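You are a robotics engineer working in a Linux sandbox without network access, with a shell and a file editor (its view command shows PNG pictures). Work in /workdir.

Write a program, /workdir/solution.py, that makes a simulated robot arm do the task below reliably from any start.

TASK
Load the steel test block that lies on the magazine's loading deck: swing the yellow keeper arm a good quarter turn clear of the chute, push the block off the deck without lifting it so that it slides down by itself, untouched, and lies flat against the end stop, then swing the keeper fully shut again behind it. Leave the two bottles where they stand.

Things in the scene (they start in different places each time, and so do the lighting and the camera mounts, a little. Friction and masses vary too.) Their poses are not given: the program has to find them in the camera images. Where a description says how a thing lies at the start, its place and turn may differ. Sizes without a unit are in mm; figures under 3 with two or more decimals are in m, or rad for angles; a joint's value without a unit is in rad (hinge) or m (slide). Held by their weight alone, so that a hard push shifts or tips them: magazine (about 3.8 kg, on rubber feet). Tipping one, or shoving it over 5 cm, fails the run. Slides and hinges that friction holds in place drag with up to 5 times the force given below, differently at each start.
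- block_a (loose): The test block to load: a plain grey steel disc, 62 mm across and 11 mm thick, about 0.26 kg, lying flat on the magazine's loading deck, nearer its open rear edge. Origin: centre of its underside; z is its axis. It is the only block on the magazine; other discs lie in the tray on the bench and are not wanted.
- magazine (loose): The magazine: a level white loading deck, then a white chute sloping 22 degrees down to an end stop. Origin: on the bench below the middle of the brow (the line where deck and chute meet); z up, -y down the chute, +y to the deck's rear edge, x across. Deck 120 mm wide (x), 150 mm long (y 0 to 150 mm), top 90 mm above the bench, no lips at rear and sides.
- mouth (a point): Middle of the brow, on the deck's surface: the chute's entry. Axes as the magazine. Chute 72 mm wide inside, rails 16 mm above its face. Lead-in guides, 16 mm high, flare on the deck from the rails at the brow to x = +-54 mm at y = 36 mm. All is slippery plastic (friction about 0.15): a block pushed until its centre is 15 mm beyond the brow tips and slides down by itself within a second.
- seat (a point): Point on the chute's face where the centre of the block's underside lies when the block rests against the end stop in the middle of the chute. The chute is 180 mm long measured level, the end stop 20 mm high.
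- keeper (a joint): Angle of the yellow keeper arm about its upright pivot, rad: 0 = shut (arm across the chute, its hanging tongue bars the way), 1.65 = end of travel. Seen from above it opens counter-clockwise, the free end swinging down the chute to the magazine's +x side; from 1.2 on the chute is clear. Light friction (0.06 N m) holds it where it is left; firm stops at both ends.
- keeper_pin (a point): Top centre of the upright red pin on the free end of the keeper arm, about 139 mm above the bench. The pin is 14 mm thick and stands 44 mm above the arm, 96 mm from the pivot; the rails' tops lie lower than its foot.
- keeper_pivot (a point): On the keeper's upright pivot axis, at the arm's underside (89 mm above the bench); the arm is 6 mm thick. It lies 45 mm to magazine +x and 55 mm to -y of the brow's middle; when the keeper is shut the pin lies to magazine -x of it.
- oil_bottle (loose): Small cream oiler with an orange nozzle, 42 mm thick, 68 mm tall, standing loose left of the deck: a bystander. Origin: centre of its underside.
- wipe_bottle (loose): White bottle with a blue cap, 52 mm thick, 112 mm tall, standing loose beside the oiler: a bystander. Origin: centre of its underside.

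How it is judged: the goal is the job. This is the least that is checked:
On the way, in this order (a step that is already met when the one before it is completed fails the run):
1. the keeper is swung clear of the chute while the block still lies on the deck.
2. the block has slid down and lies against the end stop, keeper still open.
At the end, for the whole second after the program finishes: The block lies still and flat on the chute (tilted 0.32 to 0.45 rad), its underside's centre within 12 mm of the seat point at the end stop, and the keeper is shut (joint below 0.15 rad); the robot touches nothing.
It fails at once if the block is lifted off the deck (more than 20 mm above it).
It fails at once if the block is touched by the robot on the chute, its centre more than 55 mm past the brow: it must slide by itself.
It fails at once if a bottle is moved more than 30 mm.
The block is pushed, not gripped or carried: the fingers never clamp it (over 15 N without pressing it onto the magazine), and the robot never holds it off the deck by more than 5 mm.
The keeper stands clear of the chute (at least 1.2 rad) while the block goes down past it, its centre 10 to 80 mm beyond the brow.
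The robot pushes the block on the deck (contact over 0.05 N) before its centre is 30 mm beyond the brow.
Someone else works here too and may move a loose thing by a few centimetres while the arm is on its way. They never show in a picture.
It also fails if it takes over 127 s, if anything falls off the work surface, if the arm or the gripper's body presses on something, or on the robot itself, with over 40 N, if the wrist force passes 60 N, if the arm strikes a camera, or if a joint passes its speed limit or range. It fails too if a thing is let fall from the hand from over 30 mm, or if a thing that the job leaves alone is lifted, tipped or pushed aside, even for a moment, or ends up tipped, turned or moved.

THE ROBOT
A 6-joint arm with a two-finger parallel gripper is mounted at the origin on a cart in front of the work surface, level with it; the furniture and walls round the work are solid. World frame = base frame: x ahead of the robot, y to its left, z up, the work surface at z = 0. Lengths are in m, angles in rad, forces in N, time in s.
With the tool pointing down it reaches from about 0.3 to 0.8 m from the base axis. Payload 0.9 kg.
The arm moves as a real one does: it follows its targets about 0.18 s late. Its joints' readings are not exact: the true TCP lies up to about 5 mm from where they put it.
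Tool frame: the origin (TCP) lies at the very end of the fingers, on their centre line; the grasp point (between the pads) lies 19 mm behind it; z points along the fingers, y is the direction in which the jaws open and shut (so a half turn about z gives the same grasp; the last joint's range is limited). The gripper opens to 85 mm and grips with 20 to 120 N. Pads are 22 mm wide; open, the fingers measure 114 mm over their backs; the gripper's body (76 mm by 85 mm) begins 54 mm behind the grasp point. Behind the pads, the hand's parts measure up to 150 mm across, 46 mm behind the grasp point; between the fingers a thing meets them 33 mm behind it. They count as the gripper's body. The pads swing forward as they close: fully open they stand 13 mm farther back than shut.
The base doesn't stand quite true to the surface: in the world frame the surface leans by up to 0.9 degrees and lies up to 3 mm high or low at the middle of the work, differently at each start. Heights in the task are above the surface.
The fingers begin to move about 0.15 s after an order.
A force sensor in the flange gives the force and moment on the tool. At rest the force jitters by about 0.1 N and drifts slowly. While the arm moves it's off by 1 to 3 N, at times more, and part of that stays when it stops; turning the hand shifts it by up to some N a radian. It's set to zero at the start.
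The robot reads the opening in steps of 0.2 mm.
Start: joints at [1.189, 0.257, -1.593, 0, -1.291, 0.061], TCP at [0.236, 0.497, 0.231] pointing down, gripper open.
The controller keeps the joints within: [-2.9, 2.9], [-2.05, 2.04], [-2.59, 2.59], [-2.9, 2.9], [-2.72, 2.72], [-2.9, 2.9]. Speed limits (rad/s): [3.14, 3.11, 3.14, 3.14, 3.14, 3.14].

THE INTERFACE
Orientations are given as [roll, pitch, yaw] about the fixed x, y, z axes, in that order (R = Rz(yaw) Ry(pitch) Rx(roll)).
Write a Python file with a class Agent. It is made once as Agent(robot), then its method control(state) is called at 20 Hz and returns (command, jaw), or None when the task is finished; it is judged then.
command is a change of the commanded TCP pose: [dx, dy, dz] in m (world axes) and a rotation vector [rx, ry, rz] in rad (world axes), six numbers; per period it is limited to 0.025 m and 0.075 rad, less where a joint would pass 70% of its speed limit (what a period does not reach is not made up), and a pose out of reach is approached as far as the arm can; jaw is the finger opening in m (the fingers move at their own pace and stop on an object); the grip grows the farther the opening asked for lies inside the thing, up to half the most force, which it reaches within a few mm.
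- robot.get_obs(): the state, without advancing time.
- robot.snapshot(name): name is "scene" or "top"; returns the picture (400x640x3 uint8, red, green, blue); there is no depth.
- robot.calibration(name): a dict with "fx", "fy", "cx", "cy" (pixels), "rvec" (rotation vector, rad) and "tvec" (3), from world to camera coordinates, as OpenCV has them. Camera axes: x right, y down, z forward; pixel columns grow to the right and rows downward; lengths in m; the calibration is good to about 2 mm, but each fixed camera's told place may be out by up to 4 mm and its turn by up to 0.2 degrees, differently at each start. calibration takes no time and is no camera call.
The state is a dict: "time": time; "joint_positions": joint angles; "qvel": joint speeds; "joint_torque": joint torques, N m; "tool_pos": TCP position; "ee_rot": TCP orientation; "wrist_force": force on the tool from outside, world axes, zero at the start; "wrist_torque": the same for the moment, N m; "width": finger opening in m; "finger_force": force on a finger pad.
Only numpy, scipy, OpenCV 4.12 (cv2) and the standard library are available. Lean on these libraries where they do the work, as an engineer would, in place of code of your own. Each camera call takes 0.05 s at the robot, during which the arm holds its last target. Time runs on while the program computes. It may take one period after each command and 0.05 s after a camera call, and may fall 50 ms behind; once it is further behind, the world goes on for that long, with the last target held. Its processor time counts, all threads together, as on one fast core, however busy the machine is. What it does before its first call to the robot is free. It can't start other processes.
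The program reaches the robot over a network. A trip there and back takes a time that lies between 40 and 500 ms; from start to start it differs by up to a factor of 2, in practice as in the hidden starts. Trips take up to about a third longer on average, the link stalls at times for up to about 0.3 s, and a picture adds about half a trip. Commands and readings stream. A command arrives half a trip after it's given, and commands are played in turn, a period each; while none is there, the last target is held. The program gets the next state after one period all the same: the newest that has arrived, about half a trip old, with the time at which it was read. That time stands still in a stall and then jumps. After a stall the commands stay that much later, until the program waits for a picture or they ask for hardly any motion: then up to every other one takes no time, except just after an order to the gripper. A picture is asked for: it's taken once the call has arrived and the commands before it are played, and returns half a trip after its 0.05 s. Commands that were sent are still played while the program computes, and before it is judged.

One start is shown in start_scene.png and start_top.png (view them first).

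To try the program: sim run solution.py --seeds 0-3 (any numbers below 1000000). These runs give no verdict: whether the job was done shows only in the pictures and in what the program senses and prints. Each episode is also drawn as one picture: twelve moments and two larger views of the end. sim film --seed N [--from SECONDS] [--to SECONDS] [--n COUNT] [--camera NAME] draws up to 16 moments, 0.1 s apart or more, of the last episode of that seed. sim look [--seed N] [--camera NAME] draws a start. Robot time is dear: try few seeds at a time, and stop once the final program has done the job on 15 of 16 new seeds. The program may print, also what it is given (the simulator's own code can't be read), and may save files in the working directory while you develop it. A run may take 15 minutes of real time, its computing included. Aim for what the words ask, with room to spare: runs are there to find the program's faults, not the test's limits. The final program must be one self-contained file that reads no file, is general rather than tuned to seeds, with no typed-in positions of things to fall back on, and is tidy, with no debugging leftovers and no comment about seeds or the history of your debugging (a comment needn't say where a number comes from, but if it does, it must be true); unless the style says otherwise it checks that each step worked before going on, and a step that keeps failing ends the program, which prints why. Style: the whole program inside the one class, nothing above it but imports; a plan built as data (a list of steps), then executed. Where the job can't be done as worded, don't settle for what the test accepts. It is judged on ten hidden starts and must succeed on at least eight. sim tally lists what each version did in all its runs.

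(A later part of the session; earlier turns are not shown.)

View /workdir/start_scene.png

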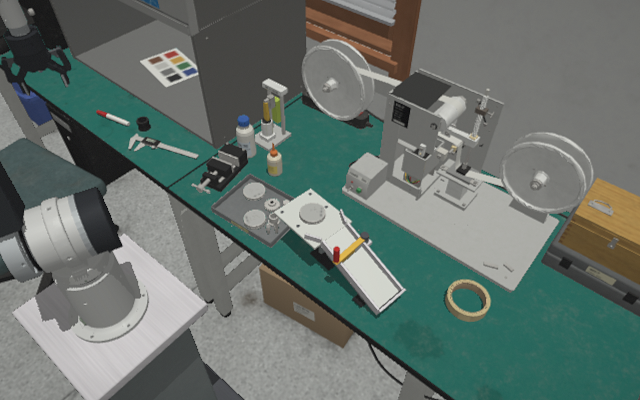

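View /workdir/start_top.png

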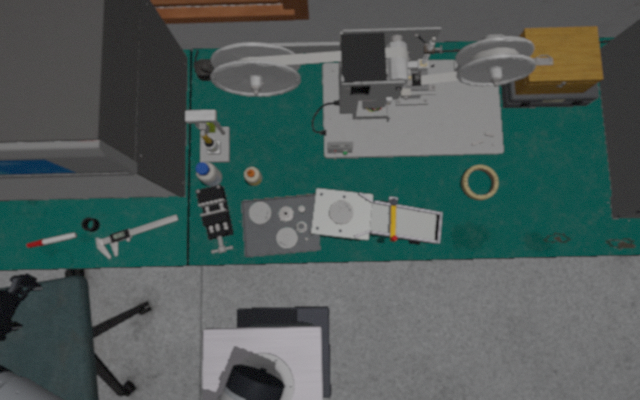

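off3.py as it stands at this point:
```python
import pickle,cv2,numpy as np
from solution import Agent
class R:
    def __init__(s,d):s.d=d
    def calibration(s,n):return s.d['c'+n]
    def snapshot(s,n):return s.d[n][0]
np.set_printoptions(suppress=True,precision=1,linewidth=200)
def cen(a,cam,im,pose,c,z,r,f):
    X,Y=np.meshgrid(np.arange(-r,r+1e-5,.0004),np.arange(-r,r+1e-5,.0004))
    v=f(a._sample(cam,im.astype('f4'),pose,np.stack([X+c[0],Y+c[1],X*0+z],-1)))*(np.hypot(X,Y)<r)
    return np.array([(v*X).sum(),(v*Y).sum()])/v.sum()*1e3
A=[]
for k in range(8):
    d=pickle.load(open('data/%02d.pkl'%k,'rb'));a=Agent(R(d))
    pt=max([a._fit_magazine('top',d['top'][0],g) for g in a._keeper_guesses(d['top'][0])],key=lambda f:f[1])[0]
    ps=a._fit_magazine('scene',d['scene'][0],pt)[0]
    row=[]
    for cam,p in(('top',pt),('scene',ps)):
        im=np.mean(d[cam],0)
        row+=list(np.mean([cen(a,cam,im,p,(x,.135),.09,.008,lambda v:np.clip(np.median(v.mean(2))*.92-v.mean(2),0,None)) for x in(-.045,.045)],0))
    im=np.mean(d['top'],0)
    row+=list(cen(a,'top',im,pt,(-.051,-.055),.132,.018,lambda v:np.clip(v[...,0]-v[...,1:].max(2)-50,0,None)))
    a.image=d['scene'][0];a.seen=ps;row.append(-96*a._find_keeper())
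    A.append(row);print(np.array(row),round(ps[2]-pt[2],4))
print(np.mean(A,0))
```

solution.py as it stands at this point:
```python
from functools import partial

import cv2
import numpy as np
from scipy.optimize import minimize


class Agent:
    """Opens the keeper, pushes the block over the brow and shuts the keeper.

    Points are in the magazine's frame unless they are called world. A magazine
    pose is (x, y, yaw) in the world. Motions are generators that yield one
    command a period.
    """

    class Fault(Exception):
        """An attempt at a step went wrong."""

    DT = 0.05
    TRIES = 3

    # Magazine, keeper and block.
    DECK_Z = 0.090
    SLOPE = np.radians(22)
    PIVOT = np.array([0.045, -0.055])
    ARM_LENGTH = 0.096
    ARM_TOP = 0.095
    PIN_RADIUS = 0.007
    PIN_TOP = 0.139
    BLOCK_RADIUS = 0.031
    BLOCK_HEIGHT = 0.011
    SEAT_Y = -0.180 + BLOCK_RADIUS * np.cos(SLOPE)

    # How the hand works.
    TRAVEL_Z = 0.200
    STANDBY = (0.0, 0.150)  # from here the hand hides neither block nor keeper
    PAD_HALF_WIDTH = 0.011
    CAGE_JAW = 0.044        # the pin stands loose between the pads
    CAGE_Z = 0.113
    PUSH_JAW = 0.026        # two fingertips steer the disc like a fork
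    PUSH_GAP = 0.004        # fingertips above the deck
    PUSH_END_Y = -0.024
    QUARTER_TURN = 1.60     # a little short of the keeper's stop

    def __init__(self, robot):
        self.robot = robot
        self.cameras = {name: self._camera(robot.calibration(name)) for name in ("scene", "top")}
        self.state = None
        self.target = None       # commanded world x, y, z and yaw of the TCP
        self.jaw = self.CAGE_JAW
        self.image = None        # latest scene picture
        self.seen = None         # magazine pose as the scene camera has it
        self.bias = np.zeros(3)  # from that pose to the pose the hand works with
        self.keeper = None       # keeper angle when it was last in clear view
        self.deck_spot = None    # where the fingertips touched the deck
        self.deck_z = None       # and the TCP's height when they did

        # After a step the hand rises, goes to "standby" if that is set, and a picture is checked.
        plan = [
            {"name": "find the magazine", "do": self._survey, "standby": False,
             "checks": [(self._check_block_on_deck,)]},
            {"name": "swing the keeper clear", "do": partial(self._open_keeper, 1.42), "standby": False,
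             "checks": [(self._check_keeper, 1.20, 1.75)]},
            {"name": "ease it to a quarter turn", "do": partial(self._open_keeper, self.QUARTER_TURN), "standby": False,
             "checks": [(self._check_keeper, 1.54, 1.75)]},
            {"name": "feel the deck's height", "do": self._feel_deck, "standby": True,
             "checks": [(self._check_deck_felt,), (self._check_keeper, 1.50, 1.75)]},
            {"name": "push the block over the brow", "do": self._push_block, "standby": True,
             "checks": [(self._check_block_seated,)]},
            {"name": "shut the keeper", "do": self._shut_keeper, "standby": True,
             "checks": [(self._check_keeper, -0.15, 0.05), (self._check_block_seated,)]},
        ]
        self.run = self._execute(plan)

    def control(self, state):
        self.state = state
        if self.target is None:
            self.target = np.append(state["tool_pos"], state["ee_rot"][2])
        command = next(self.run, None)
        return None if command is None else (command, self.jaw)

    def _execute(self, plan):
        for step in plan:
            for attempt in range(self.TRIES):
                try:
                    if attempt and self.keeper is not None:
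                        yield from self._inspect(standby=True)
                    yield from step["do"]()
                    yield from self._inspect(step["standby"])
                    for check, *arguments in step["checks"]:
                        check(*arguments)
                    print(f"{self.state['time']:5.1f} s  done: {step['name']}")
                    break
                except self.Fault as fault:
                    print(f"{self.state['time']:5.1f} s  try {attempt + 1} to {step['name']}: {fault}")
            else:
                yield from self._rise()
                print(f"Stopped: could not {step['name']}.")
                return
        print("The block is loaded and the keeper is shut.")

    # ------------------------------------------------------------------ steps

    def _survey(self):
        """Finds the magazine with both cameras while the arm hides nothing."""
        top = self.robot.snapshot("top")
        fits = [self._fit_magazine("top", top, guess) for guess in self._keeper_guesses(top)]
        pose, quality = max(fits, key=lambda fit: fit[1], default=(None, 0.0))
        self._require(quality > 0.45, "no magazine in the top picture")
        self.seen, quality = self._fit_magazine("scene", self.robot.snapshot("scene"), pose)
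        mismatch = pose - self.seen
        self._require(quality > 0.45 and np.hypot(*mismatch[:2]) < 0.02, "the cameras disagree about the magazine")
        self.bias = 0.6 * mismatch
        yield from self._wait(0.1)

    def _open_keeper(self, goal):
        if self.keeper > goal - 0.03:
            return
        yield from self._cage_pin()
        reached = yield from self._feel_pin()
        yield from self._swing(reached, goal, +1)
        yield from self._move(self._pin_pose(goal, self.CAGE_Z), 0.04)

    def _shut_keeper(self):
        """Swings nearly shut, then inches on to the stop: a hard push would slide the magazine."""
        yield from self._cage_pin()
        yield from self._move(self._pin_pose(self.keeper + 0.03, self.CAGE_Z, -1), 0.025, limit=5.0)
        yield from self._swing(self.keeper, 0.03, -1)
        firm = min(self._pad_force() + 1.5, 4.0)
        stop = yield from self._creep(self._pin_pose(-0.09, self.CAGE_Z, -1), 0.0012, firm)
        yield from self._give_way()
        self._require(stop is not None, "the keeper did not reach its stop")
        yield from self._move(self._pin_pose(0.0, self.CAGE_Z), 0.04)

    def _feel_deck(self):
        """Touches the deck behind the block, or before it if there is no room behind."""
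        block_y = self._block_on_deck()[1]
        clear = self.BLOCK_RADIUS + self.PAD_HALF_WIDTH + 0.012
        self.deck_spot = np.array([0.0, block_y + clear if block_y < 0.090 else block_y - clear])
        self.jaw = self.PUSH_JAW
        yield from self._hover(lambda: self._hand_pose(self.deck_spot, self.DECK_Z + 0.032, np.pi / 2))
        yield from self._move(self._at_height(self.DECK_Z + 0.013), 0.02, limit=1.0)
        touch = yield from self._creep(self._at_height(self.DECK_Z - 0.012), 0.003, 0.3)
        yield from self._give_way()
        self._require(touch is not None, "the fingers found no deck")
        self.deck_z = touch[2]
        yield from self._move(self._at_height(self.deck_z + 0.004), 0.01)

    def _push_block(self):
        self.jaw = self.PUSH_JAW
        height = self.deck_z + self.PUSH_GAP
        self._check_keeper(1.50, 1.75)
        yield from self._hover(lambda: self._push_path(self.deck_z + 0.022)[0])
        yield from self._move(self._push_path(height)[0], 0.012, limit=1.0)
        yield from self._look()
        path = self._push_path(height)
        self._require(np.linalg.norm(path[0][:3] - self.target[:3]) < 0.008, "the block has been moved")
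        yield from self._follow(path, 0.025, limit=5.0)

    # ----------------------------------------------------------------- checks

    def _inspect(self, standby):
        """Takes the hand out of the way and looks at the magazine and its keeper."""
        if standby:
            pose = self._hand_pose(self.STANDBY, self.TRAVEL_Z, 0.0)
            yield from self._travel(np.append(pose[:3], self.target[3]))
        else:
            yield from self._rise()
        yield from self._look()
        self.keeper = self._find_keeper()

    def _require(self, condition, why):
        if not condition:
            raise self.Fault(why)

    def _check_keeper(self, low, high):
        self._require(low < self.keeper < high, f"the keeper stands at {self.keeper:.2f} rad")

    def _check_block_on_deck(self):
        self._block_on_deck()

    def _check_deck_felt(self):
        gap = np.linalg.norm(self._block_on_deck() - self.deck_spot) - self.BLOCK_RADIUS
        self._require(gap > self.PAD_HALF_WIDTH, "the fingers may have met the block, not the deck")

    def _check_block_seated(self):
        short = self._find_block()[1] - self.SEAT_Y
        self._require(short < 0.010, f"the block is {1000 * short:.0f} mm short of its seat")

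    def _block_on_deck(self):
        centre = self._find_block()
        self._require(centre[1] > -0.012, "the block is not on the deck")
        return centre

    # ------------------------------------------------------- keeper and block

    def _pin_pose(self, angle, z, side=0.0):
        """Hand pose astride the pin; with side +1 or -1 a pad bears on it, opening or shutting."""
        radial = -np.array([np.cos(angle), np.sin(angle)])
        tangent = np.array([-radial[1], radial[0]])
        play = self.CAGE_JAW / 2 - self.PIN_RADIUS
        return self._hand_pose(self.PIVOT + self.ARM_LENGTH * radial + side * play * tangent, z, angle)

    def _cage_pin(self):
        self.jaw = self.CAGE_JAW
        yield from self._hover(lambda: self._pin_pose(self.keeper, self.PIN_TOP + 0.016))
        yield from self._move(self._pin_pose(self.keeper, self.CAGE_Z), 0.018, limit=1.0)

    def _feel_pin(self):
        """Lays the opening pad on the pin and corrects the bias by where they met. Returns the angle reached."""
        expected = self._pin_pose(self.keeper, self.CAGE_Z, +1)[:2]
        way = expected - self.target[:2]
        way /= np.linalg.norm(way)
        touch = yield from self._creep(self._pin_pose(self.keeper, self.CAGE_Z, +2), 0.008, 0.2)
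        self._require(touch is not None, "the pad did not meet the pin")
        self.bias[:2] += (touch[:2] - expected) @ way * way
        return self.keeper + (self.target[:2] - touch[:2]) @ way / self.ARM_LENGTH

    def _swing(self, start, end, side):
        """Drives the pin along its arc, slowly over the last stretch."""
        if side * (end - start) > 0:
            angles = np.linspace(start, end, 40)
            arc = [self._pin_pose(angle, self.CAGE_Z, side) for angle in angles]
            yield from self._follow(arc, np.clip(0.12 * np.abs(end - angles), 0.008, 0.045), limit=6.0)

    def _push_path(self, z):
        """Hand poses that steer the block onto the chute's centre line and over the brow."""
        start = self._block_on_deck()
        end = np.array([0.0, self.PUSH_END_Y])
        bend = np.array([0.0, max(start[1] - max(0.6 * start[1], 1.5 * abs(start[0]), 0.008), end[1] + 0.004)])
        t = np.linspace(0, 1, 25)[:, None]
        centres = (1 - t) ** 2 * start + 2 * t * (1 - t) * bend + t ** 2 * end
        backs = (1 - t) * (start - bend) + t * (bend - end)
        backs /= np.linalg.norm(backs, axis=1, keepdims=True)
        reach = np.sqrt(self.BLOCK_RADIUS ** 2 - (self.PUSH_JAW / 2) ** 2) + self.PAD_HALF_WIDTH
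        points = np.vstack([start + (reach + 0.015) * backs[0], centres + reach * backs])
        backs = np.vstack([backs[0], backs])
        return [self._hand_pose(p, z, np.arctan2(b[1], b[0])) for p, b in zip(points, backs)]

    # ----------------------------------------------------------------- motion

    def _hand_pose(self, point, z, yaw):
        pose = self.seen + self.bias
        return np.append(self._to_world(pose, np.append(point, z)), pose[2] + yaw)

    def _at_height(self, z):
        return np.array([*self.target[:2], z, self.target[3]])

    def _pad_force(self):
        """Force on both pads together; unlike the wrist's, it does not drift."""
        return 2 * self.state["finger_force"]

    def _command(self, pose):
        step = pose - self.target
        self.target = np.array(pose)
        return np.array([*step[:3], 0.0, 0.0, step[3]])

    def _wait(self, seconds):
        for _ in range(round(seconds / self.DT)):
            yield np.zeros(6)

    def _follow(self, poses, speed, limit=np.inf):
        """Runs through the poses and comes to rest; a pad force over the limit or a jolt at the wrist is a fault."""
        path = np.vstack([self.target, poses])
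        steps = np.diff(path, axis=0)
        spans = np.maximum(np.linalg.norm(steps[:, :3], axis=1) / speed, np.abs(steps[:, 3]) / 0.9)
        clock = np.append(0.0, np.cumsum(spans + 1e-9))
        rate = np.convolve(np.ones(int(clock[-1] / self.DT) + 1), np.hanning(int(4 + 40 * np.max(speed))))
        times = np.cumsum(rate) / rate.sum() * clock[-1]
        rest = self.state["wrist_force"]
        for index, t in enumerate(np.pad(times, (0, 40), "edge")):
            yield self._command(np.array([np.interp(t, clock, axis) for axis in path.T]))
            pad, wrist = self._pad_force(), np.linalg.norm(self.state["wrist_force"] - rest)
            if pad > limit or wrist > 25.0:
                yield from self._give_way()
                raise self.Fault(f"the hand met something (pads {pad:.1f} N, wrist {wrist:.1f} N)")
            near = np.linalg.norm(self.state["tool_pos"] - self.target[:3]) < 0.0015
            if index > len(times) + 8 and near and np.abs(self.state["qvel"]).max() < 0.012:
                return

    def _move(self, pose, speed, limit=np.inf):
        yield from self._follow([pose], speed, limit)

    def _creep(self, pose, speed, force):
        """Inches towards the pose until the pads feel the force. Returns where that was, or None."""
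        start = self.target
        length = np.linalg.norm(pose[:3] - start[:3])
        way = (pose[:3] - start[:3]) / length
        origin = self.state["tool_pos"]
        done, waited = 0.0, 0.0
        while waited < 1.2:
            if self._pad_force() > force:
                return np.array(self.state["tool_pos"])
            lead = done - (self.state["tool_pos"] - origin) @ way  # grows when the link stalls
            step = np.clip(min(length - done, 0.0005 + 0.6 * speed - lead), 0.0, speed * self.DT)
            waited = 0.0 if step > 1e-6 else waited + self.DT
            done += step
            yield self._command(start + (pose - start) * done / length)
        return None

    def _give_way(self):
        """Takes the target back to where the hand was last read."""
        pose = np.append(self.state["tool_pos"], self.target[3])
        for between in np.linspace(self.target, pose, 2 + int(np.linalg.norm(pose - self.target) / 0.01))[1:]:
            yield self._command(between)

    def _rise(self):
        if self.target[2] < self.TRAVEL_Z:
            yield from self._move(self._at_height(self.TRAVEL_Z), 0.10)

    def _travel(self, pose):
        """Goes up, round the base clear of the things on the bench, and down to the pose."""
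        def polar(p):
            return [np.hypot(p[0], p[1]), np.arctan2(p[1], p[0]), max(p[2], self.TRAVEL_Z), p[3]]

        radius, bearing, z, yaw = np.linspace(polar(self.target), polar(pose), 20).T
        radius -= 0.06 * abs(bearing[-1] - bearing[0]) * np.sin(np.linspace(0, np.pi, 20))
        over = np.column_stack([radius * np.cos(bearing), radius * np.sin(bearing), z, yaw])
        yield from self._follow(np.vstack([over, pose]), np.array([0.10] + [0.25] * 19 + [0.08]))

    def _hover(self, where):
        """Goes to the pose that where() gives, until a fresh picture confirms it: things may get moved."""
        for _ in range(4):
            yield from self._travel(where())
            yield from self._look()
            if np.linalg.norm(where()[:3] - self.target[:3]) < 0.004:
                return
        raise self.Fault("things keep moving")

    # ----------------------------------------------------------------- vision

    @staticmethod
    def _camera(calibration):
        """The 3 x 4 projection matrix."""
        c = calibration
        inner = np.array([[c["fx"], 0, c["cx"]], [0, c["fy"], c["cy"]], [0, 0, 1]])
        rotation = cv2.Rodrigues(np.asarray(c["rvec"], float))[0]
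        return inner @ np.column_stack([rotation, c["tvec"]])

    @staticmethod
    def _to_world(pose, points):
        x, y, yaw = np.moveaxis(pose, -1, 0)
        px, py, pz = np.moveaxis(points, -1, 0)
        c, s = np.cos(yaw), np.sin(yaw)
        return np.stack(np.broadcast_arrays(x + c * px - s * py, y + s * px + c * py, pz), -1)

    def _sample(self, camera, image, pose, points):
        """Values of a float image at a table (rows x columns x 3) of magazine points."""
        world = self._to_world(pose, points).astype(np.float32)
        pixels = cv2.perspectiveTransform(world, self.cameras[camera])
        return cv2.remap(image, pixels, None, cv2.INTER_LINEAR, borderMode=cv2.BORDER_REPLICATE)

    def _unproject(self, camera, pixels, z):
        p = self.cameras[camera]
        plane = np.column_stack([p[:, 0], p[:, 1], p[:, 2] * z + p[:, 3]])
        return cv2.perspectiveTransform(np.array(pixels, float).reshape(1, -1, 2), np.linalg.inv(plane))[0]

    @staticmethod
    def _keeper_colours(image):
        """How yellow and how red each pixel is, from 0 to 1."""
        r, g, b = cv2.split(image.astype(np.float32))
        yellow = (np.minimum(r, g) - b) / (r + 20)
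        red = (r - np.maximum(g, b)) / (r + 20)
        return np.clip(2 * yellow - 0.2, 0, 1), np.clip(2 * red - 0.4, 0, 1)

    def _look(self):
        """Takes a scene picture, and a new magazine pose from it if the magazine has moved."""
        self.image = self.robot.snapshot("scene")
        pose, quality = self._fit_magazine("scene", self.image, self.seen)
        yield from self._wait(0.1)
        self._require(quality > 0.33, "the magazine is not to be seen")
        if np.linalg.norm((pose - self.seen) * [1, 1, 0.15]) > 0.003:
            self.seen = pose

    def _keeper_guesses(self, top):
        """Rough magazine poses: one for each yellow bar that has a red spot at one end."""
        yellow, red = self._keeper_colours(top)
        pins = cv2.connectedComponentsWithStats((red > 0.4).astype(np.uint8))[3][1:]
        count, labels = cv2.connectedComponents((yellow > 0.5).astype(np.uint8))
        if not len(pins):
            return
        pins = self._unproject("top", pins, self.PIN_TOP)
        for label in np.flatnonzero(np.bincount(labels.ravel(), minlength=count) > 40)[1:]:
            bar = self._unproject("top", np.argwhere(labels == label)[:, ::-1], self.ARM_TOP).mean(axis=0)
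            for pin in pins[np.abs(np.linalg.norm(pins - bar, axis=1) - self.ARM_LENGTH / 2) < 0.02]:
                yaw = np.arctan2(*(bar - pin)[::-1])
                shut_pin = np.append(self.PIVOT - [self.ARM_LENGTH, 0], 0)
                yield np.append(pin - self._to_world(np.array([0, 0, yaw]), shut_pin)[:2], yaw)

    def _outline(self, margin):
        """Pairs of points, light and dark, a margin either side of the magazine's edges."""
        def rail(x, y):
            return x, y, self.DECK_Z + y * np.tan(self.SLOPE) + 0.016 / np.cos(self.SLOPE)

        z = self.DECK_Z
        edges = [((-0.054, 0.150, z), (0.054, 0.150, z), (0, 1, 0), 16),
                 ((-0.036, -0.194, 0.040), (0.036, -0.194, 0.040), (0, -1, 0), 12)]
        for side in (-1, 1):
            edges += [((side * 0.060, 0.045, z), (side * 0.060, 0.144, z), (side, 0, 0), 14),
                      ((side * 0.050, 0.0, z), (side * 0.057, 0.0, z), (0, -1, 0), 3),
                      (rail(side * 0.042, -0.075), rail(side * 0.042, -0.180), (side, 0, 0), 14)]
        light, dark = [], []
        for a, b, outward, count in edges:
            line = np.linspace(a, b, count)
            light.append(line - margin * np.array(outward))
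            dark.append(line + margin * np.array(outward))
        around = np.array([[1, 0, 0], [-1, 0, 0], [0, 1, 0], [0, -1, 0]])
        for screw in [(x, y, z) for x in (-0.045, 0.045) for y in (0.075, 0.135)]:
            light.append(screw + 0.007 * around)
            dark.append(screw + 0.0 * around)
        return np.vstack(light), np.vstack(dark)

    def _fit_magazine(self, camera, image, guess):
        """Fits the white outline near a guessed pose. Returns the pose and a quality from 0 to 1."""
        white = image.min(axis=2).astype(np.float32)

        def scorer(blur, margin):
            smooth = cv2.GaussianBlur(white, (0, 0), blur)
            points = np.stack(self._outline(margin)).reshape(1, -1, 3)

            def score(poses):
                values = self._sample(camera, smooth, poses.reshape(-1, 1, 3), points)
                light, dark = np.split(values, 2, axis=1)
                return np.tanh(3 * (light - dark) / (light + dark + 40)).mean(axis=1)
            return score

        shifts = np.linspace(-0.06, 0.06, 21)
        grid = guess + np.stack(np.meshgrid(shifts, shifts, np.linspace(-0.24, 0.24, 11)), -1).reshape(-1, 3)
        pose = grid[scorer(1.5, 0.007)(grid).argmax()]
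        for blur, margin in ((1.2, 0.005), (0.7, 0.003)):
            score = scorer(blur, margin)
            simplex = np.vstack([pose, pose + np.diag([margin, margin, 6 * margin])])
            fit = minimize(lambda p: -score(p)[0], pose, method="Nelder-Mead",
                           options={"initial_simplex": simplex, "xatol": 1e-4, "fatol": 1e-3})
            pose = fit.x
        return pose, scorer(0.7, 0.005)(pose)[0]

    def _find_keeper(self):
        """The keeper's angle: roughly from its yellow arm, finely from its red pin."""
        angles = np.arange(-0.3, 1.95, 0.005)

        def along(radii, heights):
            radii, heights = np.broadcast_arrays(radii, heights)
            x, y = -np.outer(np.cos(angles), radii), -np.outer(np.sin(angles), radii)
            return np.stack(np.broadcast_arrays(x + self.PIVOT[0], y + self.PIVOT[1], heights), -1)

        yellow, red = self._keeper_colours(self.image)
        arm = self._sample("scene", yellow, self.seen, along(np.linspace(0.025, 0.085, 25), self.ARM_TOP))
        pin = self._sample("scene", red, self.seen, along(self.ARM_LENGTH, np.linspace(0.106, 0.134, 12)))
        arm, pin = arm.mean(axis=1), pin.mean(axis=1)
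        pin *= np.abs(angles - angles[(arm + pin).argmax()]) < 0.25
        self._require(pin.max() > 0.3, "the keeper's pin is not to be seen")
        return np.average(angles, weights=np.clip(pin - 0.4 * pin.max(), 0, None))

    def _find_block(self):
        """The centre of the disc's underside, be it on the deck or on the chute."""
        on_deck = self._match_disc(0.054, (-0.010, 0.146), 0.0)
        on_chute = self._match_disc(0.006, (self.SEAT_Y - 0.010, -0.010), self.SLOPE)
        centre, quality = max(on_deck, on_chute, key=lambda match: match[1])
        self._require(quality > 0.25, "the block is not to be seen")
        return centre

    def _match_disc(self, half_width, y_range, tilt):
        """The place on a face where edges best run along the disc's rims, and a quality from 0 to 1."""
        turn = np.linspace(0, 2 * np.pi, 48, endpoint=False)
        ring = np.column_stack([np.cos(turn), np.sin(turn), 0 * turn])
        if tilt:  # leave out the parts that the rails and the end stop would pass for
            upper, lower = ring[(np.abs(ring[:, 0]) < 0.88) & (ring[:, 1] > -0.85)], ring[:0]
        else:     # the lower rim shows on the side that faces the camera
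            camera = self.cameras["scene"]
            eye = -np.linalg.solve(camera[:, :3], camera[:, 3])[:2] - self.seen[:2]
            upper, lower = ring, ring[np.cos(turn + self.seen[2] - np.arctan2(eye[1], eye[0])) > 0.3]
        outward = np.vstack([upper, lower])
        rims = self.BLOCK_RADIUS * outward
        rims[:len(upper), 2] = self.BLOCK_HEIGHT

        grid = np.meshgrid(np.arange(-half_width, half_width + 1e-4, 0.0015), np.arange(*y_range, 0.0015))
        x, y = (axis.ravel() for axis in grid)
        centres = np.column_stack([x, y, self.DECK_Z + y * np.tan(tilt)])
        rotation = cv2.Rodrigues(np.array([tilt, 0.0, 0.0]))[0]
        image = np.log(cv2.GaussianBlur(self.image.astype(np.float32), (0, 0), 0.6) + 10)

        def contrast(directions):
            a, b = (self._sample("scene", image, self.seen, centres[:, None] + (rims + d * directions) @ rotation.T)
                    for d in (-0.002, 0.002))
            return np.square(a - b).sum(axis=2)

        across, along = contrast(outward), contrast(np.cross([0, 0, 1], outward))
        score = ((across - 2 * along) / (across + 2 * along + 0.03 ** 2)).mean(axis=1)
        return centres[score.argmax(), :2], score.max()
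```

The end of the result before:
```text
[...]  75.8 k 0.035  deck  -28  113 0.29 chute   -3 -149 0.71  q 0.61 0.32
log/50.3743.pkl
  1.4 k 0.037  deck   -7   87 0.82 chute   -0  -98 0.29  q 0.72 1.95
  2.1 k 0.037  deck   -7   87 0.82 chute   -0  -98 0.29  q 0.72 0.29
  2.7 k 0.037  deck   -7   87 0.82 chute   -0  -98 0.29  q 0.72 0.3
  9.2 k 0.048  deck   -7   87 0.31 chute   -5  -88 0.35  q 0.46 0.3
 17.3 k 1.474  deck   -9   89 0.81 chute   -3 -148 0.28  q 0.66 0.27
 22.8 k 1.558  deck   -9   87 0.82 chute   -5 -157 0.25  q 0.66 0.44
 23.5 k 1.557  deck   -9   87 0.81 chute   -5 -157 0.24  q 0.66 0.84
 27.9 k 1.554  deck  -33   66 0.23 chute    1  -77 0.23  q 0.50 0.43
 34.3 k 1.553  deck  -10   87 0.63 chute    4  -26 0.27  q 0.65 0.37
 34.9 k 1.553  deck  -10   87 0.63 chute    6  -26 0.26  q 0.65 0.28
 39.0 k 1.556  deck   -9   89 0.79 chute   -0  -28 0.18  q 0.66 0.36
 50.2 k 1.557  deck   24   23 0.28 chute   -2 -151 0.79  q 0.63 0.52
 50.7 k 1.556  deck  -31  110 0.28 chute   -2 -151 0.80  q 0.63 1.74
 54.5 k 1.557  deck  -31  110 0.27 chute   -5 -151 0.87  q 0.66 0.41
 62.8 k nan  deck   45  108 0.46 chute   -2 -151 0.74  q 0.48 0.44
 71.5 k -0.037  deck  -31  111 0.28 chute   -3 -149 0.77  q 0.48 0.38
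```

```bash
cd /workdir; python3 - <<'E'
s=open('solution.py').read()
def sub(a,b):
    global s
    assert a in s,a
    s=s.replace(a,b)
sub('''        return centres[score.argmax(), :2], score.max()''','''        close = np.linalg.norm(centres - centres[score.argmax()], axis=1) < 0.006
        weights = np.exp(12 * (score[close] - score.max()))
        return np.average(centres[close, :2], axis=0, weights=weights), score.max()''')
sub('quality > 0.25, "the block','quality > 0.45, "the block')
sub('self._swing(self.keeper, 0.03, -1)','self._swing(self.keeper, 0.02, -1)')
sub('self.target[:3]) < 0.004:','self.target[:3]) < 0.005:')
open('solution.py','w').write(s)
E
cat > wrap.txt <<'E'


_Base = Agent
import pickle, os
class Agent(_Base):
    def __init__(s, robot):
        s.L=[]; s.looks=[]; s.cal={n:robot.calibration(n) for n in('scene','top')}; s.fb=[]; s.ks=[]; s.q=[]; s.cr=[]
        super().__init__(robot)
    def _look(s):
        try:
            yield from super()._look()
        finally:
            s.looks.append(dict(t=s.state['time'],img=s.image,seen=s.seen.copy(),k=s.keeper or 0,bias=s.bias.copy(),tg=s.target.copy()))
    def _fit_magazine(s,*a):
        r=super()._fit_magazine(*a); s.q.append(r); return r
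    def _feel_pin(s):
        b=s.bias.copy()
        r=yield from super()._feel_pin()
        s.cr.append('pin %s'%((s.bias-b)[:2]*1000).round(1)); return r
    def _creep(s,p,v,f):
        t=s.state['time']
        r=yield from super()._creep(p,v,f)
        s.cr.append('[%.1fs %s]'%(s.state['time']-t,None if r is None else round(np.linalg.norm(r-p[:3])*1000,1)))
        return r
    def _match_disc(s,*a):
        r=super()._match_disc(*a); s.fb.append(r); return r
    def _find_keeper(s):
        r=super()._find_keeper(); s.ks.append('%.3f'%r); return r
    def control(s, st):
        r=super().control(st)
        s.L.append(np.r_[st['time'],s.target,st['tool_pos'],st['wrist_force'],st['width'],st['finger_force'],st['joint_positions']])
        if r is None:
            nm='log/%.4f.pkl'%abs(s.cal['top']['tvec'][1]*100); L=np.array(s.L)
            print(nm,'keeper',*s.ks,'deck',s.deck_z,*s.cr)
            B=[]
            for a,b in zip(s.fb[::2],s.fb[1::2]):
                a,b=(a,b) if a[1]>b[1] else (b,a); t='%.0f,%.0f:%.2f/%.2f'%(*(a[0]*1000),a[1],b[1])
                if t not in B:B.append(t)
            print('blocks',*B)
            print('mag',s.q[-1][0].round(3),'minq %.2f'%min(q[1] for q in s.q),'drift',*['%.0f'%(1e3*np.linalg.norm((q[0]-s.looks[0]['seen'])*[1,1,.15])) for q in s.q[1:]])
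            ph=np.array_split(L,10);print('padmax',*['%.1f'%(2*p[:,12].max()) for p in ph],'q6 %.2f'%L[:,18].min())
            pickle.dump(dict(L=L,looks=s.looks,cal=s.cal),open(nm,'wb'))
        return r
E
cat solution.py wrap.txt > dev.py; time sim run dev.py --seeds 2-5
```

```text
seed 2: ran (90.27 s, 1.74 s of it while the program computed)
  peaks (forces smoothed over 0.04 s; joint_speed as a share of its limit): {'wrist_N': 8.82, 'joint_speed': 0.2}
  printed:
      2.3 s  done: find the magazine
     23.3 s  done: swing the keeper clear
     36.7 s  done: ease it to a quarter turn
     50.5 s  done: feel the deck's height
     65.9 s  done: push the block over the brow
     88.7 s  done: shut the keeper
    The block is loaded and the keeper is shut.
    log/49.2651.pkl keeper -0.004 1.398 1.587 1.587 1.592 -0.015 deck 0.09212871270152846 [3.2s 8.6] pin [-2.9 -5.7] [2.4s 14.3] pin [ 0.6 -0.4] [4.2s 14.1] [4.6s 5.5]
    blocks -5,91:0.84/0.28 -5,91:0.82/0.25 -5,90:0.67/0.37 -6,88:0.53/0.33 -8,87:0.59/0.28 -0,-150:0.79/0.27 -0,-150:0.80/0.29
    mag [ 0.439 -0.26  -0.472] minq 0.56 drift 0 0 1 1 0 0 1 0 0 0 0 0 0
    padmax 0.0 3.0 3.0 2.7 0.0 8.7 0.8 0.0 3.1 6.4 q6 -1.90
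seed 3: ran (94.03 s, 1.89 s of it while the program computed)
  peaks (forces smoothed over 0.04 s; joint_speed as a share of its limit): {'wrist_N': 8.81, 'joint_speed': 0.18}
  printed:
      2.6 s  done: find the magazine
     23.7 s  done: swing the keeper clear
     37.9 s  done: ease it to a quarter turn
     53.4 s  done: feel the deck's height
     68.5 s  done: push the block over the brow
     92.4 s  done: shut the keeper
    The block is loaded and the keeper is shut.
    log/48.6261.pkl keeper 0.047 1.405 1.594 1.597 1.603 -0.037 deck 0.08998767483567524 [2.7s 13.4] pin [-0.2 -1.6] [2.6s 14.0] pin [ 1.  -0.4] [5.1s 12.0] [5.1s 5.2]
    blocks 2,67:0.77/0.28 1,67:0.74/0.28 2,67:0.75/0.19 2,67:0.62/0.18 2,67:0.62/0.19 -3,-148:0.81/0.26 -3,-148:0.82/0.28
    mag [ 0.495 -0.321 -0.205] minq 0.63 drift 0 0 0 0 0 0 0 0 0 1 1 1 1
    padmax 0.0 1.8 1.7 1.7 0.0 8.7 0.9 0.0 1.9 6.1 q6 -2.14
seed 4: ran (93.16 s, 1.93 s of it while the program computed)
  peaks (forces smoothed over 0.04 s; joint_speed as a share of its limit): {'wrist_N': 8.27, 'joint_speed': 0.22}
  printed:
      2.3 s  done: find the magazine
     23.1 s  done: swing the keeper clear
     37.0 s  done: ease it to a quarter turn
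     50.3 s  done: feel the deck's height
     65.3 s  done: push the block over the brow
     91.6 s  done: shut the keeper
    The block is loaded and the keeper is shut.
    log/51.6236.pkl keeper 0.024 1.377 1.580 1.580 1.587 -0.094 deck 0.09374705669275031 [3.2s 8.1] pin [-3.  -6.2] [2.7s 12.1] pin [ 2.3 -1.8] [3.7s 15.8] [8.0s 1.5]
    blocks -9,78:0.75/0.26 -9,78:0.73/0.17 -10,79:0.68/0.19 -9,79:0.69/0.19 -9,78:0.66/0.18 -2,-150:0.70/0.47 -2,-150:0.69/0.30
    mag [ 0.459 -0.241 -0.47 ] minq 0.56 drift 0 0 1 1 0 0 1 1 1 1 1 1 1
    padmax 0.0 2.6 2.6 2.4 8.0 8.0 0.8 2.4 2.9 5.8 q6 -1.85
seed 5: ran (89.15 s, 1.58 s of it while the program computed)
  peaks (forces smoothed over 0.04 s; joint_speed as a share of its limit): {'wrist_N': 7.41, 'joint_speed': 0.18}
  printed:
      2.1 s  done: find the magazine
     22.6 s  done: swing the keeper clear
     35.9 s  done: ease it to a quarter turn
     50.4 s  done: feel the deck's height
     65.4 s  done: push the block over the brow
     87.6 s  done: shut the keeper
    The block is loaded and the keeper is shut.
    log/49.8724.pkl keeper -0.024 1.395 1.591 1.590 1.597 -0.022 deck 0.08974005737549837 [2.7s 11.8] pin [-1.2 -3. ] [2.5s 13.0] pin [ 1.7 -1. ] [5.0s 11.7] [4.1s 6.1]
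    blocks -6,86:0.77/0.33 -6,87:0.73/0.24 -5,87:0.83/0.13 -5,86:0.82/0.13 -5,86:0.79/0.13 -4,-148:0.75/0.29 -3,-148:0.75/0.24
    mag [ 0.453 -0.342 -0.365] minq 0.62 drift 0 0 0 1 1 0 0 0 0 0 0 0 0
    padmax 0.0 1.2 1.2 1.1 0.0 7.2 0.8 0.0 1.3 5.3 q6 -2.07
seed 2 drawn, picture: /workdir/pics/film_14_2.png
seed 3 drawn, picture: /workdir/pics/film_14_3.png
seed 4 drawn, picture: /workdir/pics/film_14_4.png
seed 5 drawn, picture: /workdir/pics/film_14_5.png
4 run

real	3m5.048s
user	0m0.044s
sys	0m0.025s
```

```bash
cd /workdir; cat > off4.py <<'E'
import pickle,cv2,numpy as np,sys,glob
from solution import Agent
class R:
    def __init__(s,d):s.d=d
    def calibration(s,n):return s.d['cal'][n]
ang=np.arange(-.3,1.95,.004);T=[]
def along(a,r,h):
    r,h=np.broadcast_arrays(r,h);x,y=-np.outer(np.cos(ang),r),-np.outer(np.sin(ang),r)
    return np.stack(np.broadcast_arrays(x+a.PIVOT[0],y+a.PIVOT[1],h),-1)
def pk(s,f):return np.average(ang,weights=np.clip(s-f*s.max(),0,None))
for f in sorted(glob.glob('log/*.pkl')):
  d=pickle.load(open(f,'rb'));a=Agent(R(d));print(f,d['looks'][0]['seen'][2].round(2))
  for i in (0,-4,-1):
    l=d['looks'][i];a.image=l['img'];a.seen=l['seen']
    r,g,b=cv2.split(a.image.astype('f4'));Y=np.clip(np.minimum(r,g)-b-15,0,None);y,red=a._keeper_colours(a.image)
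    A=a._sample('scene',Y,a.seen,along(a,np.linspace(.04,.08,20),.095)).mean(1)
    B=a._sample('scene',Y*Y,a.seen,along(a,np.linspace(.04,.08,20),.095)).mean(1)
    try:k=a._find_keeper()
    except a.Fault:k=np.nan
    print('  pin %.3f arm %.3f %.3f %.3f'%(k,pk(A,.5),pk(A,.75),pk(B,.6)))
  X,Yy=np.meshgrid(np.arange(-.08,.08,.00025),np.arange(0,-.09,-.00025))
  im=a._sample('scene',a.image,a.seen,np.stack([X,Yy,X*0+.095],-1))[...,::-1].copy();cv2.line(im,(116,220),(500,220),(255,0,0));T.append(im)
while len(T)%2:T.append(T[0]*0)
cv2.imwrite('l.png',np.vstack([np.hstack(T[i:i+2]) for i in range(0,len(T),2)]))
E
python3 off4.py
```

View /workdir/l.png

View /workdir/pics/film_14_4.png

```text
log/47.6279.pkl -0.26
  pin -0.002 arm 0.004 -0.001 -0.003
  pin 1.550 arm 1.578 1.583 1.585
  pin 0.035 arm 0.036 0.031 0.029
log/48.6261.pkl -0.2
  pin 0.047 arm 0.066 0.062 0.060
  pin 1.596 arm 1.619 1.625 1.627
  pin -0.037 arm -0.012 -0.017 -0.019
log/49.2651.pkl -0.47
  pin -0.004 arm 0.013 0.008 0.005
  pin 1.587 arm 1.580 1.573 1.579
  pin -0.015 arm 0.059 0.051 0.050
log/49.8724.pkl -0.36
  pin -0.024 arm -0.012 -0.015 -0.017
  pin 1.590 arm 1.595 1.596 1.598
  pin -0.022 arm -0.009 -0.012 -0.014
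log/50.3743.pkl -0.31
  pin 0.037 arm 0.054 0.051 0.049
  pin 1.556 arm 1.559 1.560 1.563
  pin -0.037 arm 0.033 0.027 0.025
log/51.6236.pkl -0.47
  pin 0.024 arm 0.064 0.062 0.059
  pin 1.580 arm 1.585 1.576 1.584
  pin -0.094 arm -0.025 -0.028 -0.030
```

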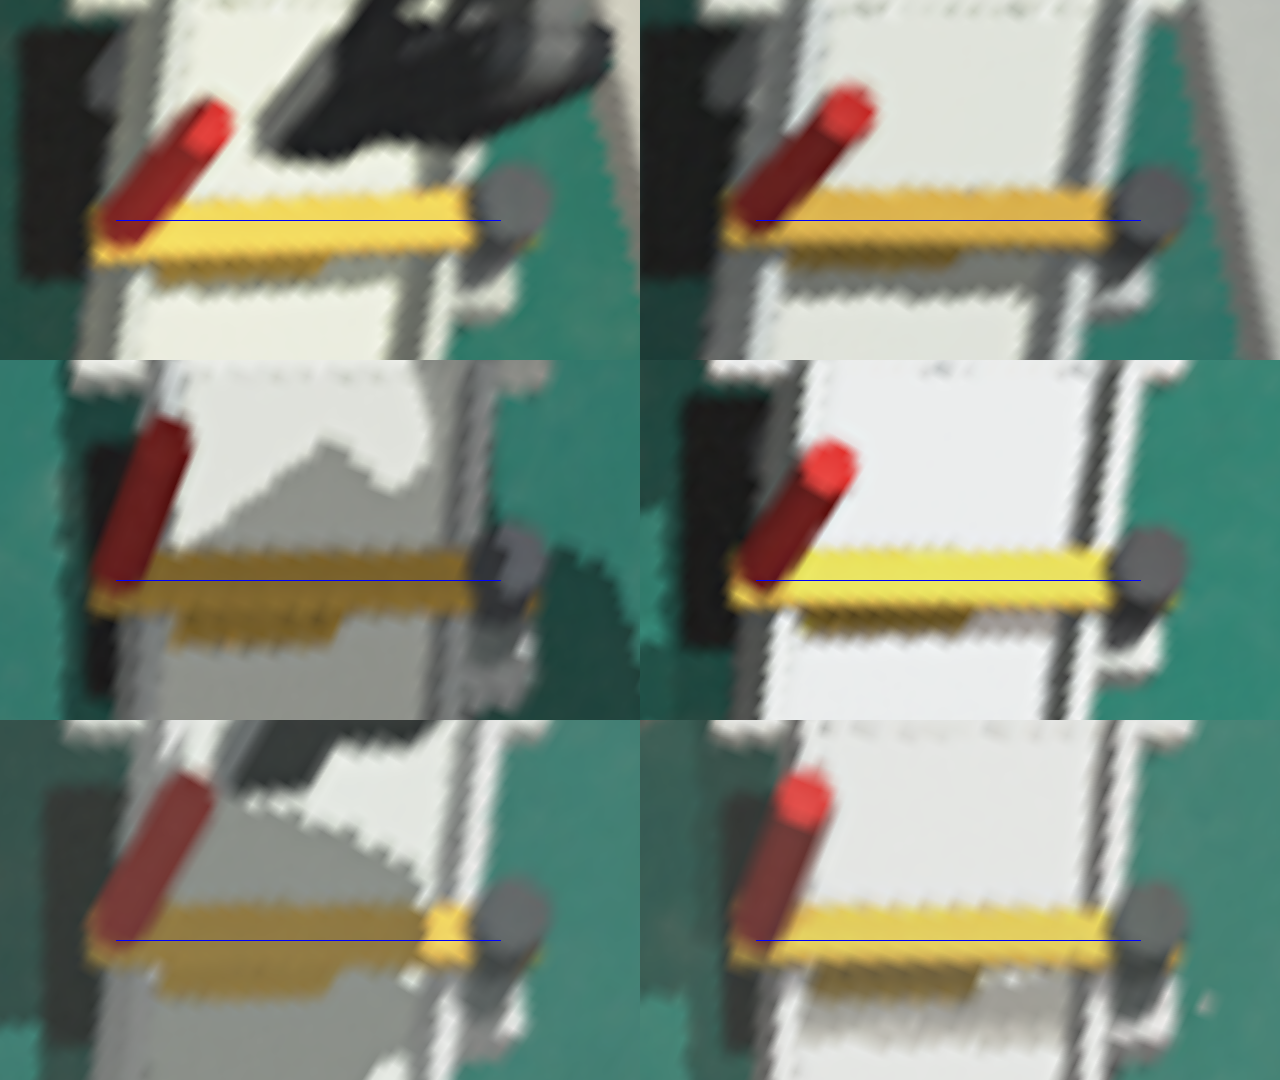

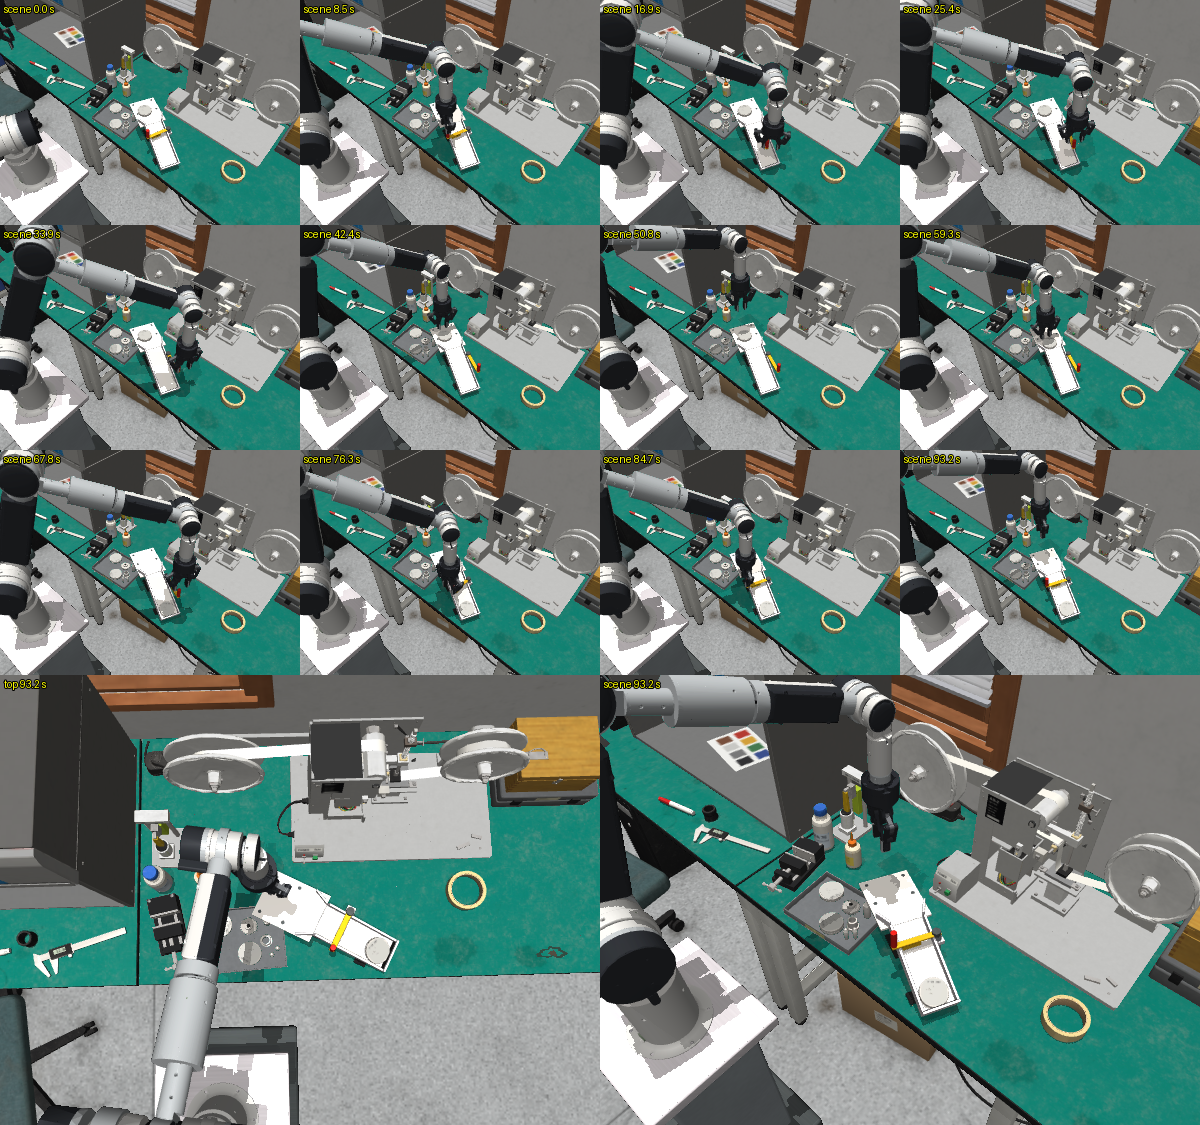

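```bash
cd /workdir; python3 - <<'E'
s=open('solution.py').read()
def rep(a,b,new):
    global s
    i=s.index(a);j=s.index(b,i);s=s[:i]+new+s[j:]
def sub(a,b):
    global s
    assert a in s,a
    s=s.replace(a,b)
rep('    def _find_keeper(self)','    def _find_block(self)','''    def _eye(self):
        """Where the scene camera stands (x, y), seen from the magazine."""
        camera = self.cameras["scene"]
        centre = -np.linalg.solve(camera[:, :3], camera[:, 3])
        return self._to_world(np.array([0, 0, -self.seen[2]]), centre - [*self.seen[:2], 0])[:2]

    def _find_keeper(self):
        """The keeper's angle: roughly from its colours, finely from the arm's edge that faces away from the camera."""
        angles = np.arange(-0.2, 1.85, 0.004)
        radial = -np.column_stack([np.cos(angles), np.sin(angles), 0 * angles])[:, None]
        tangent = np.cross([0, 0, 1], radial)
        pivot = np.append(self.PIVOT, self.ARM_TOP)
        middle = pivot + np.linspace(0.035, 0.075, 20)[:, None] * radial
        pin = pivot + self.ARM_LENGTH * radial + np.outer(np.linspace(0.01, 0.04, 10), [0, 0, 1])

        def mean(image, points):
            return self._sample("scene", image, self.seen, points).mean(axis=1)

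        yellow, red = self._keeper_colours(self.image)
        rough = mean(yellow, middle) + mean(red, pin)
        best = rough.argmax()
        self._require(rough[best] > 0.7, "the keeper is not to be seen")
        away = tangent * np.sign(tangent[best, 0, :2] @ (self.PIVOT - self._eye()))
        warm = self.image[..., 0].astype(np.float32) - self.image[..., 2]
        inside, outside = (mean(warm, middle + (self.ARM_HALF_WIDTH + d) * away) for d in (-0.002, 0.002))
        edge = (inside - outside) * (np.abs(angles - angles[best]) < 0.2)
        return np.average(angles, weights=np.clip(edge - 0.5 * edge.max(), 0, None) + 1e-9)

''')
sub('    ARM_TOP = 0.095\n','    ARM_HALF_WIDTH = 0.0075\n    ARM_TOP = 0.095\n')
rep('            camera = self.cameras["scene"]\n            eye','        outward = np.vstack([upper','''            eye = self._eye()
            upper, lower = ring, ring[ring[:, :2] @ eye > 0.3 * np.linalg.norm(eye)]
''')
open('solution.py','w').write(s)
E
cat > off5.py <<'E'
import pickle,cv2,numpy as np,sys,glob
from solution import Agent
class R:
    def __init__(s,d):s.d=d
    def calibration(s,n):return s.d['cal'][n]
for f in sorted(glob.glob('log/*.pkl')):
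  d=pickle.load(open(f,'rb'));a=Agent(R(d));o=[]
  for l in d['looks']:
    a.image=l['img'];a.seen=l['seen']
    try:o.append(a._find_keeper())
    except a.Fault:o.append(np.nan)
  print(f,*['%.3f'%k for k in o])
E
python3 off5.py; python3 off3.py
```

```text
log/47.6279.pkl 0.003 0.002 0.001 -0.003 1.241 1.580 1.578 1.586 1.583 1.584 1.582 1.581 1.585 1.585 1.509 0.076 0.034
log/48.6261.pkl 0.074 0.137 1.420 1.370 1.622 1.622 1.622 1.622 1.622 1.621 1.617 -0.001
log/49.2651.pkl 0.023 0.024 1.404 1.407 1.582 1.578 1.584 1.584 1.584 1.584 1.799 0.009
log/49.8724.pkl -0.006 -0.005 1.381 1.549 1.589 1.596 1.596 1.595 1.595 1.596 1.538 -0.001
log/50.3743.pkl 0.063 0.063 0.063 0.060 nan 1.567 1.565 1.565 1.565 1.564 1.559 1.567 1.564 1.403 nan -0.025
log/51.6236.pkl 0.072 0.073 1.396 1.399 1.578 1.583 1.583 1.583 1.583 1.583 nan -0.015
[-0.3  0.4 -0.   0.6 -0.3 -2.4 -2.1] 0.0016
[-0.1  0.6 -0.2 -0.6  0.  -1.1 -0.6] 0.0065
[-0.3  0.4  0.4  1.6 -0.4 -7.1 -6.4] 0.0047
[ 0.4  0.   0.5 -0.2 -1.8 -6.9 -7.1] 0.0071
[ 0.  -0.6  0.6  0.2 -0.2  0.4  0.6] 0.0081
[-0.4  0.9  0.2  0.7 -0.1 -7.9 -7.3] 0.0041
[-0.5  0.4 -0.1  0.   0.2 -7.6 -6.8] 0.0115
[ 0.4  0.3  0.3  0.1 -1.3 -0.4 -1.8] -0.0013
[-0.1  0.3  0.2  0.3 -0.5 -4.1 -3.9]
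```

```bash
cd /workdir; sed -i 's/TRAVEL_Z = 0.200/TRAVEL_Z = 0.210/; s/self._swing(self.keeper, 0.02, -1)/self._swing(self.keeper, 0.035, -1)/; s/self._pin_pose(-0.09,/self._pin_pose(-0.07,/' solution.py; cat solution.py wrap.txt > dev.py; time sim run dev.py --seeds 6-11 | grep -v 'done:'; sim tally
```

```text
seed 6: ran (87.41 s, 1.4 s of it while the program computed)
  peaks (forces smoothed over 0.04 s; joint_speed as a share of its limit): {'wrist_N': 8.64, 'joint_speed': 0.19}
  printed:
    The block is loaded and the keeper is shut.
    log/47.9209.pkl keeper 0.076 1.438 1.609 1.609 1.608 -0.011 deck 0.09539312359925683 [2.7s 12.0] pin [-1.  -2.8] [2.0s 17.0] pin [-1.7  1. ] [3.1s 17.4] [3.8s 5.9]
    blocks -0,96:0.79/0.27 -1,96:0.77/0.27 -0,96:0.74/0.15 0,96:0.72/0.15 0,96:0.73/0.15 -5,-149:0.63/0.32 -4,-149:0.63/0.24
    mag [ 0.494 -0.243 -0.415] minq 0.57 drift 0 0 0 1 1 0 0 0 0 0 1 1 1
    padmax 0.0 1.3 1.2 1.2 0.0 8.4 0.8 0.0 1.3 5.5 q6 -1.88
seed 7: ran (88.18 s, 0.82 s of it while the program computed)
  peaks (forces smoothed over 0.04 s; joint_speed as a share of its limit): {'wrist_N': 8.04, 'joint_speed': 0.23}
  printed:
    The block is loaded and the keeper is shut.
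    log/48.3870.pkl keeper 0.017 1.398 1.583 1.599 1.599 0.013 deck 0.0926814555161869 [2.4s 14.4] pin [-0.  -0.6] [2.5s 13.9] pin [ 1.1 -0.2] [4.1s 14.7] [2.7s 7.4]
    blocks -6,73:0.82/0.32 -6,74:0.77/0.24 -6,73:0.81/0.14 -6,72:0.73/0.14 -7,72:0.70/0.14 -4,-149:0.80/0.31 -4,-149:0.78/0.33
    mag [ 0.501 -0.34  -0.059] minq 0.67 drift 0 0 1 0 0 0 1 0 0 1 0 0 0
    padmax 0.0 2.9 2.8 2.6 0.0 7.9 0.7 0.0 2.9 6.1 q6 -2.27
seed 8: ran (92.61 s, 0.86 s of it while the program computed)
  peaks (forces smoothed over 0.04 s; joint_speed as a share of its limit): {'wrist_N': 8.87, 'joint_speed': 0.19}
  printed:
    The block is loaded and the keeper is shut.
    log/50.2801.pkl keeper -0.029 1.408 1.612 1.618 1.618 -0.027 deck 0.09042335542436863 [2.8s 12.1] pin [-1.2 -2.6] [2.6s 14.1] pin [ 0.8 -0.5] [4.9s 12.4] [5.7s 3.8]
    blocks -1,87:0.78/0.27 -3,87:0.77/0.25 -2,88:0.69/0.12 -2,88:0.64/0.12 -1,86:0.59/0.12 -3,-148:0.70/0.44 -3,-148:0.72/0.33
    mag [ 0.45  -0.265 -0.38 ] minq 0.56 drift 0 0 0 0 0 0 0 0 0 0 1 1 0
    padmax 0.0 1.6 1.5 1.5 0.0 8.7 0.8 0.0 1.7 6.0 q6 -1.99
seed 9: ran (89.53 s, 0.78 s of it while the program computed)
  peaks (forces smoothed over 0.04 s; joint_speed as a share of its limit): {'wrist_N': 9.7, 'joint_speed': 0.19}
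  printed:
    The block is loaded and the keeper is shut.
    log/49.3881.pkl keeper -0.010 1.447 1.604 1.606 1.605 0.001 deck 0.09296854481996367 [2.8s 12.1] pin [-0.3 -2.9] [2.0s 18.1] pin [-3.   0.7] [4.0s 15.0] [2.9s 7.2]
    blocks 7,97:0.79/0.25 8,97:0.78/0.20 9,97:0.79/0.26 9,97:0.70/0.26 9,97:0.71/0.26 -4,-150:0.67/0.25 -4,-150:0.69/0.23
    mag [ 0.457 -0.291 -0.107] minq 0.59 drift 0 0 0 0 0 0 0 1 0 0 1 1 1
    padmax 0.0 2.5 2.3 2.3 0.0 9.5 0.8 0.0 2.4 6.0 q6 -2.23
seed 10: ran (93.75 s, 1.69 s of it while the program computed)
  peaks (forces smoothed over 0.04 s; joint_speed as a share of its limit): {'wrist_N': 10.49, 'joint_speed': 0.19}
  printed:
    The block is loaded and the keeper is shut.
    log/49.4746.pkl keeper 0.026 1.391 1.607 1.614 1.613 -0.010 deck 0.09461046273498935 [3.2s 9.4] pin [-2.3 -5.2] [2.8s 13.1] pin [ 1.5 -1.1] [3.5s 16.6] [4.8s 4.9]
    blocks -0,94:0.86/0.26 -0,94:0.84/0.43 -0,94:0.85/0.16 -0,93:0.84/0.16 0,92:0.79/0.16 -1,-150:0.84/0.25 -1,-150:0.83/0.23
    mag [ 0.48  -0.244 -0.44 ] minq 0.50 drift 0 0 1 0 0 0 1 0 0 0 1 1 1
    padmax 0.0 2.8 2.8 2.7 0.0 10.2 0.7 0.0 3.1 6.5 q6 -1.88
seed 11: ran (94.12 s, 0.96 s of it while the program computed)
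  peaks (forces smoothed over 0.04 s; joint_speed as a share of its limit): {'wrist_N': 7.27, 'joint_speed': 0.19}
  printed:
    The block is loaded and the keeper is shut.
    log/50.4241.pkl keeper -0.006 1.330 1.614 1.613 1.612 -0.034 deck 0.08923762904849729 [2.3s 15.3] pin [0.1 0.2] [3.2s 7.9] pin [ 5.7 -4.3] [5.2s 11.2] [7.5s 1.7]
    blocks -0,73:0.77/0.36 -0,71:0.76/0.21 -1,72:0.69/0.14 -0,73:0.65/0.23 -3,69:0.56/0.27 -5,-149:0.68/0.30 -5,-149:0.78/0.29
    mag [ 0.478 -0.29  -0.404] minq 0.56 drift 0 0 1 0 0 0 0 0 0 0 1 1 1
    padmax 0.0 2.7 0.0 2.4 0.0 7.1 0.7 0.0 2.8 5.8 q6 -1.95
seed 6 drawn, picture: /workdir/pics/film_20_6.png
seed 7 drawn, picture: /workdir/pics/film_20_7.png
seed 8 drawn, picture: /workdir/pics/film_20_8.png
seed 9 drawn, picture: /workdir/pics/film_20_9.png
seed 10 drawn, picture: /workdir/pics/film_20_10.png
seed 11 drawn, picture: /workdir/pics/film_20_11.png
6 run
version 1, grab.py: 8 runs, on seeds 0-7; peak wrist force 0 N, highest fall 0 mm, largest shift of a thing to be left alone 0 mm
version 2, dev.py: 2 runs, on seeds 0-1; peak wrist force 17 N, highest fall 3 mm, largest shift of a thing to be left alone 0 mm
version 3, dev.py: 4 runs, on seeds 2-5; peak wrist force 9 N, highest fall 4 mm, largest shift of a thing to be left alone 0 mm
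version 4, dev.py: 6 runs, on seeds 6-11; peak wrist force 10 N, highest fall 4 mm, largest shift of a thing to be left alone 0 mm
The program as it stands hasn't run.

real	4m59.849s
user	0m0.051s
sys	0m0.018s
```

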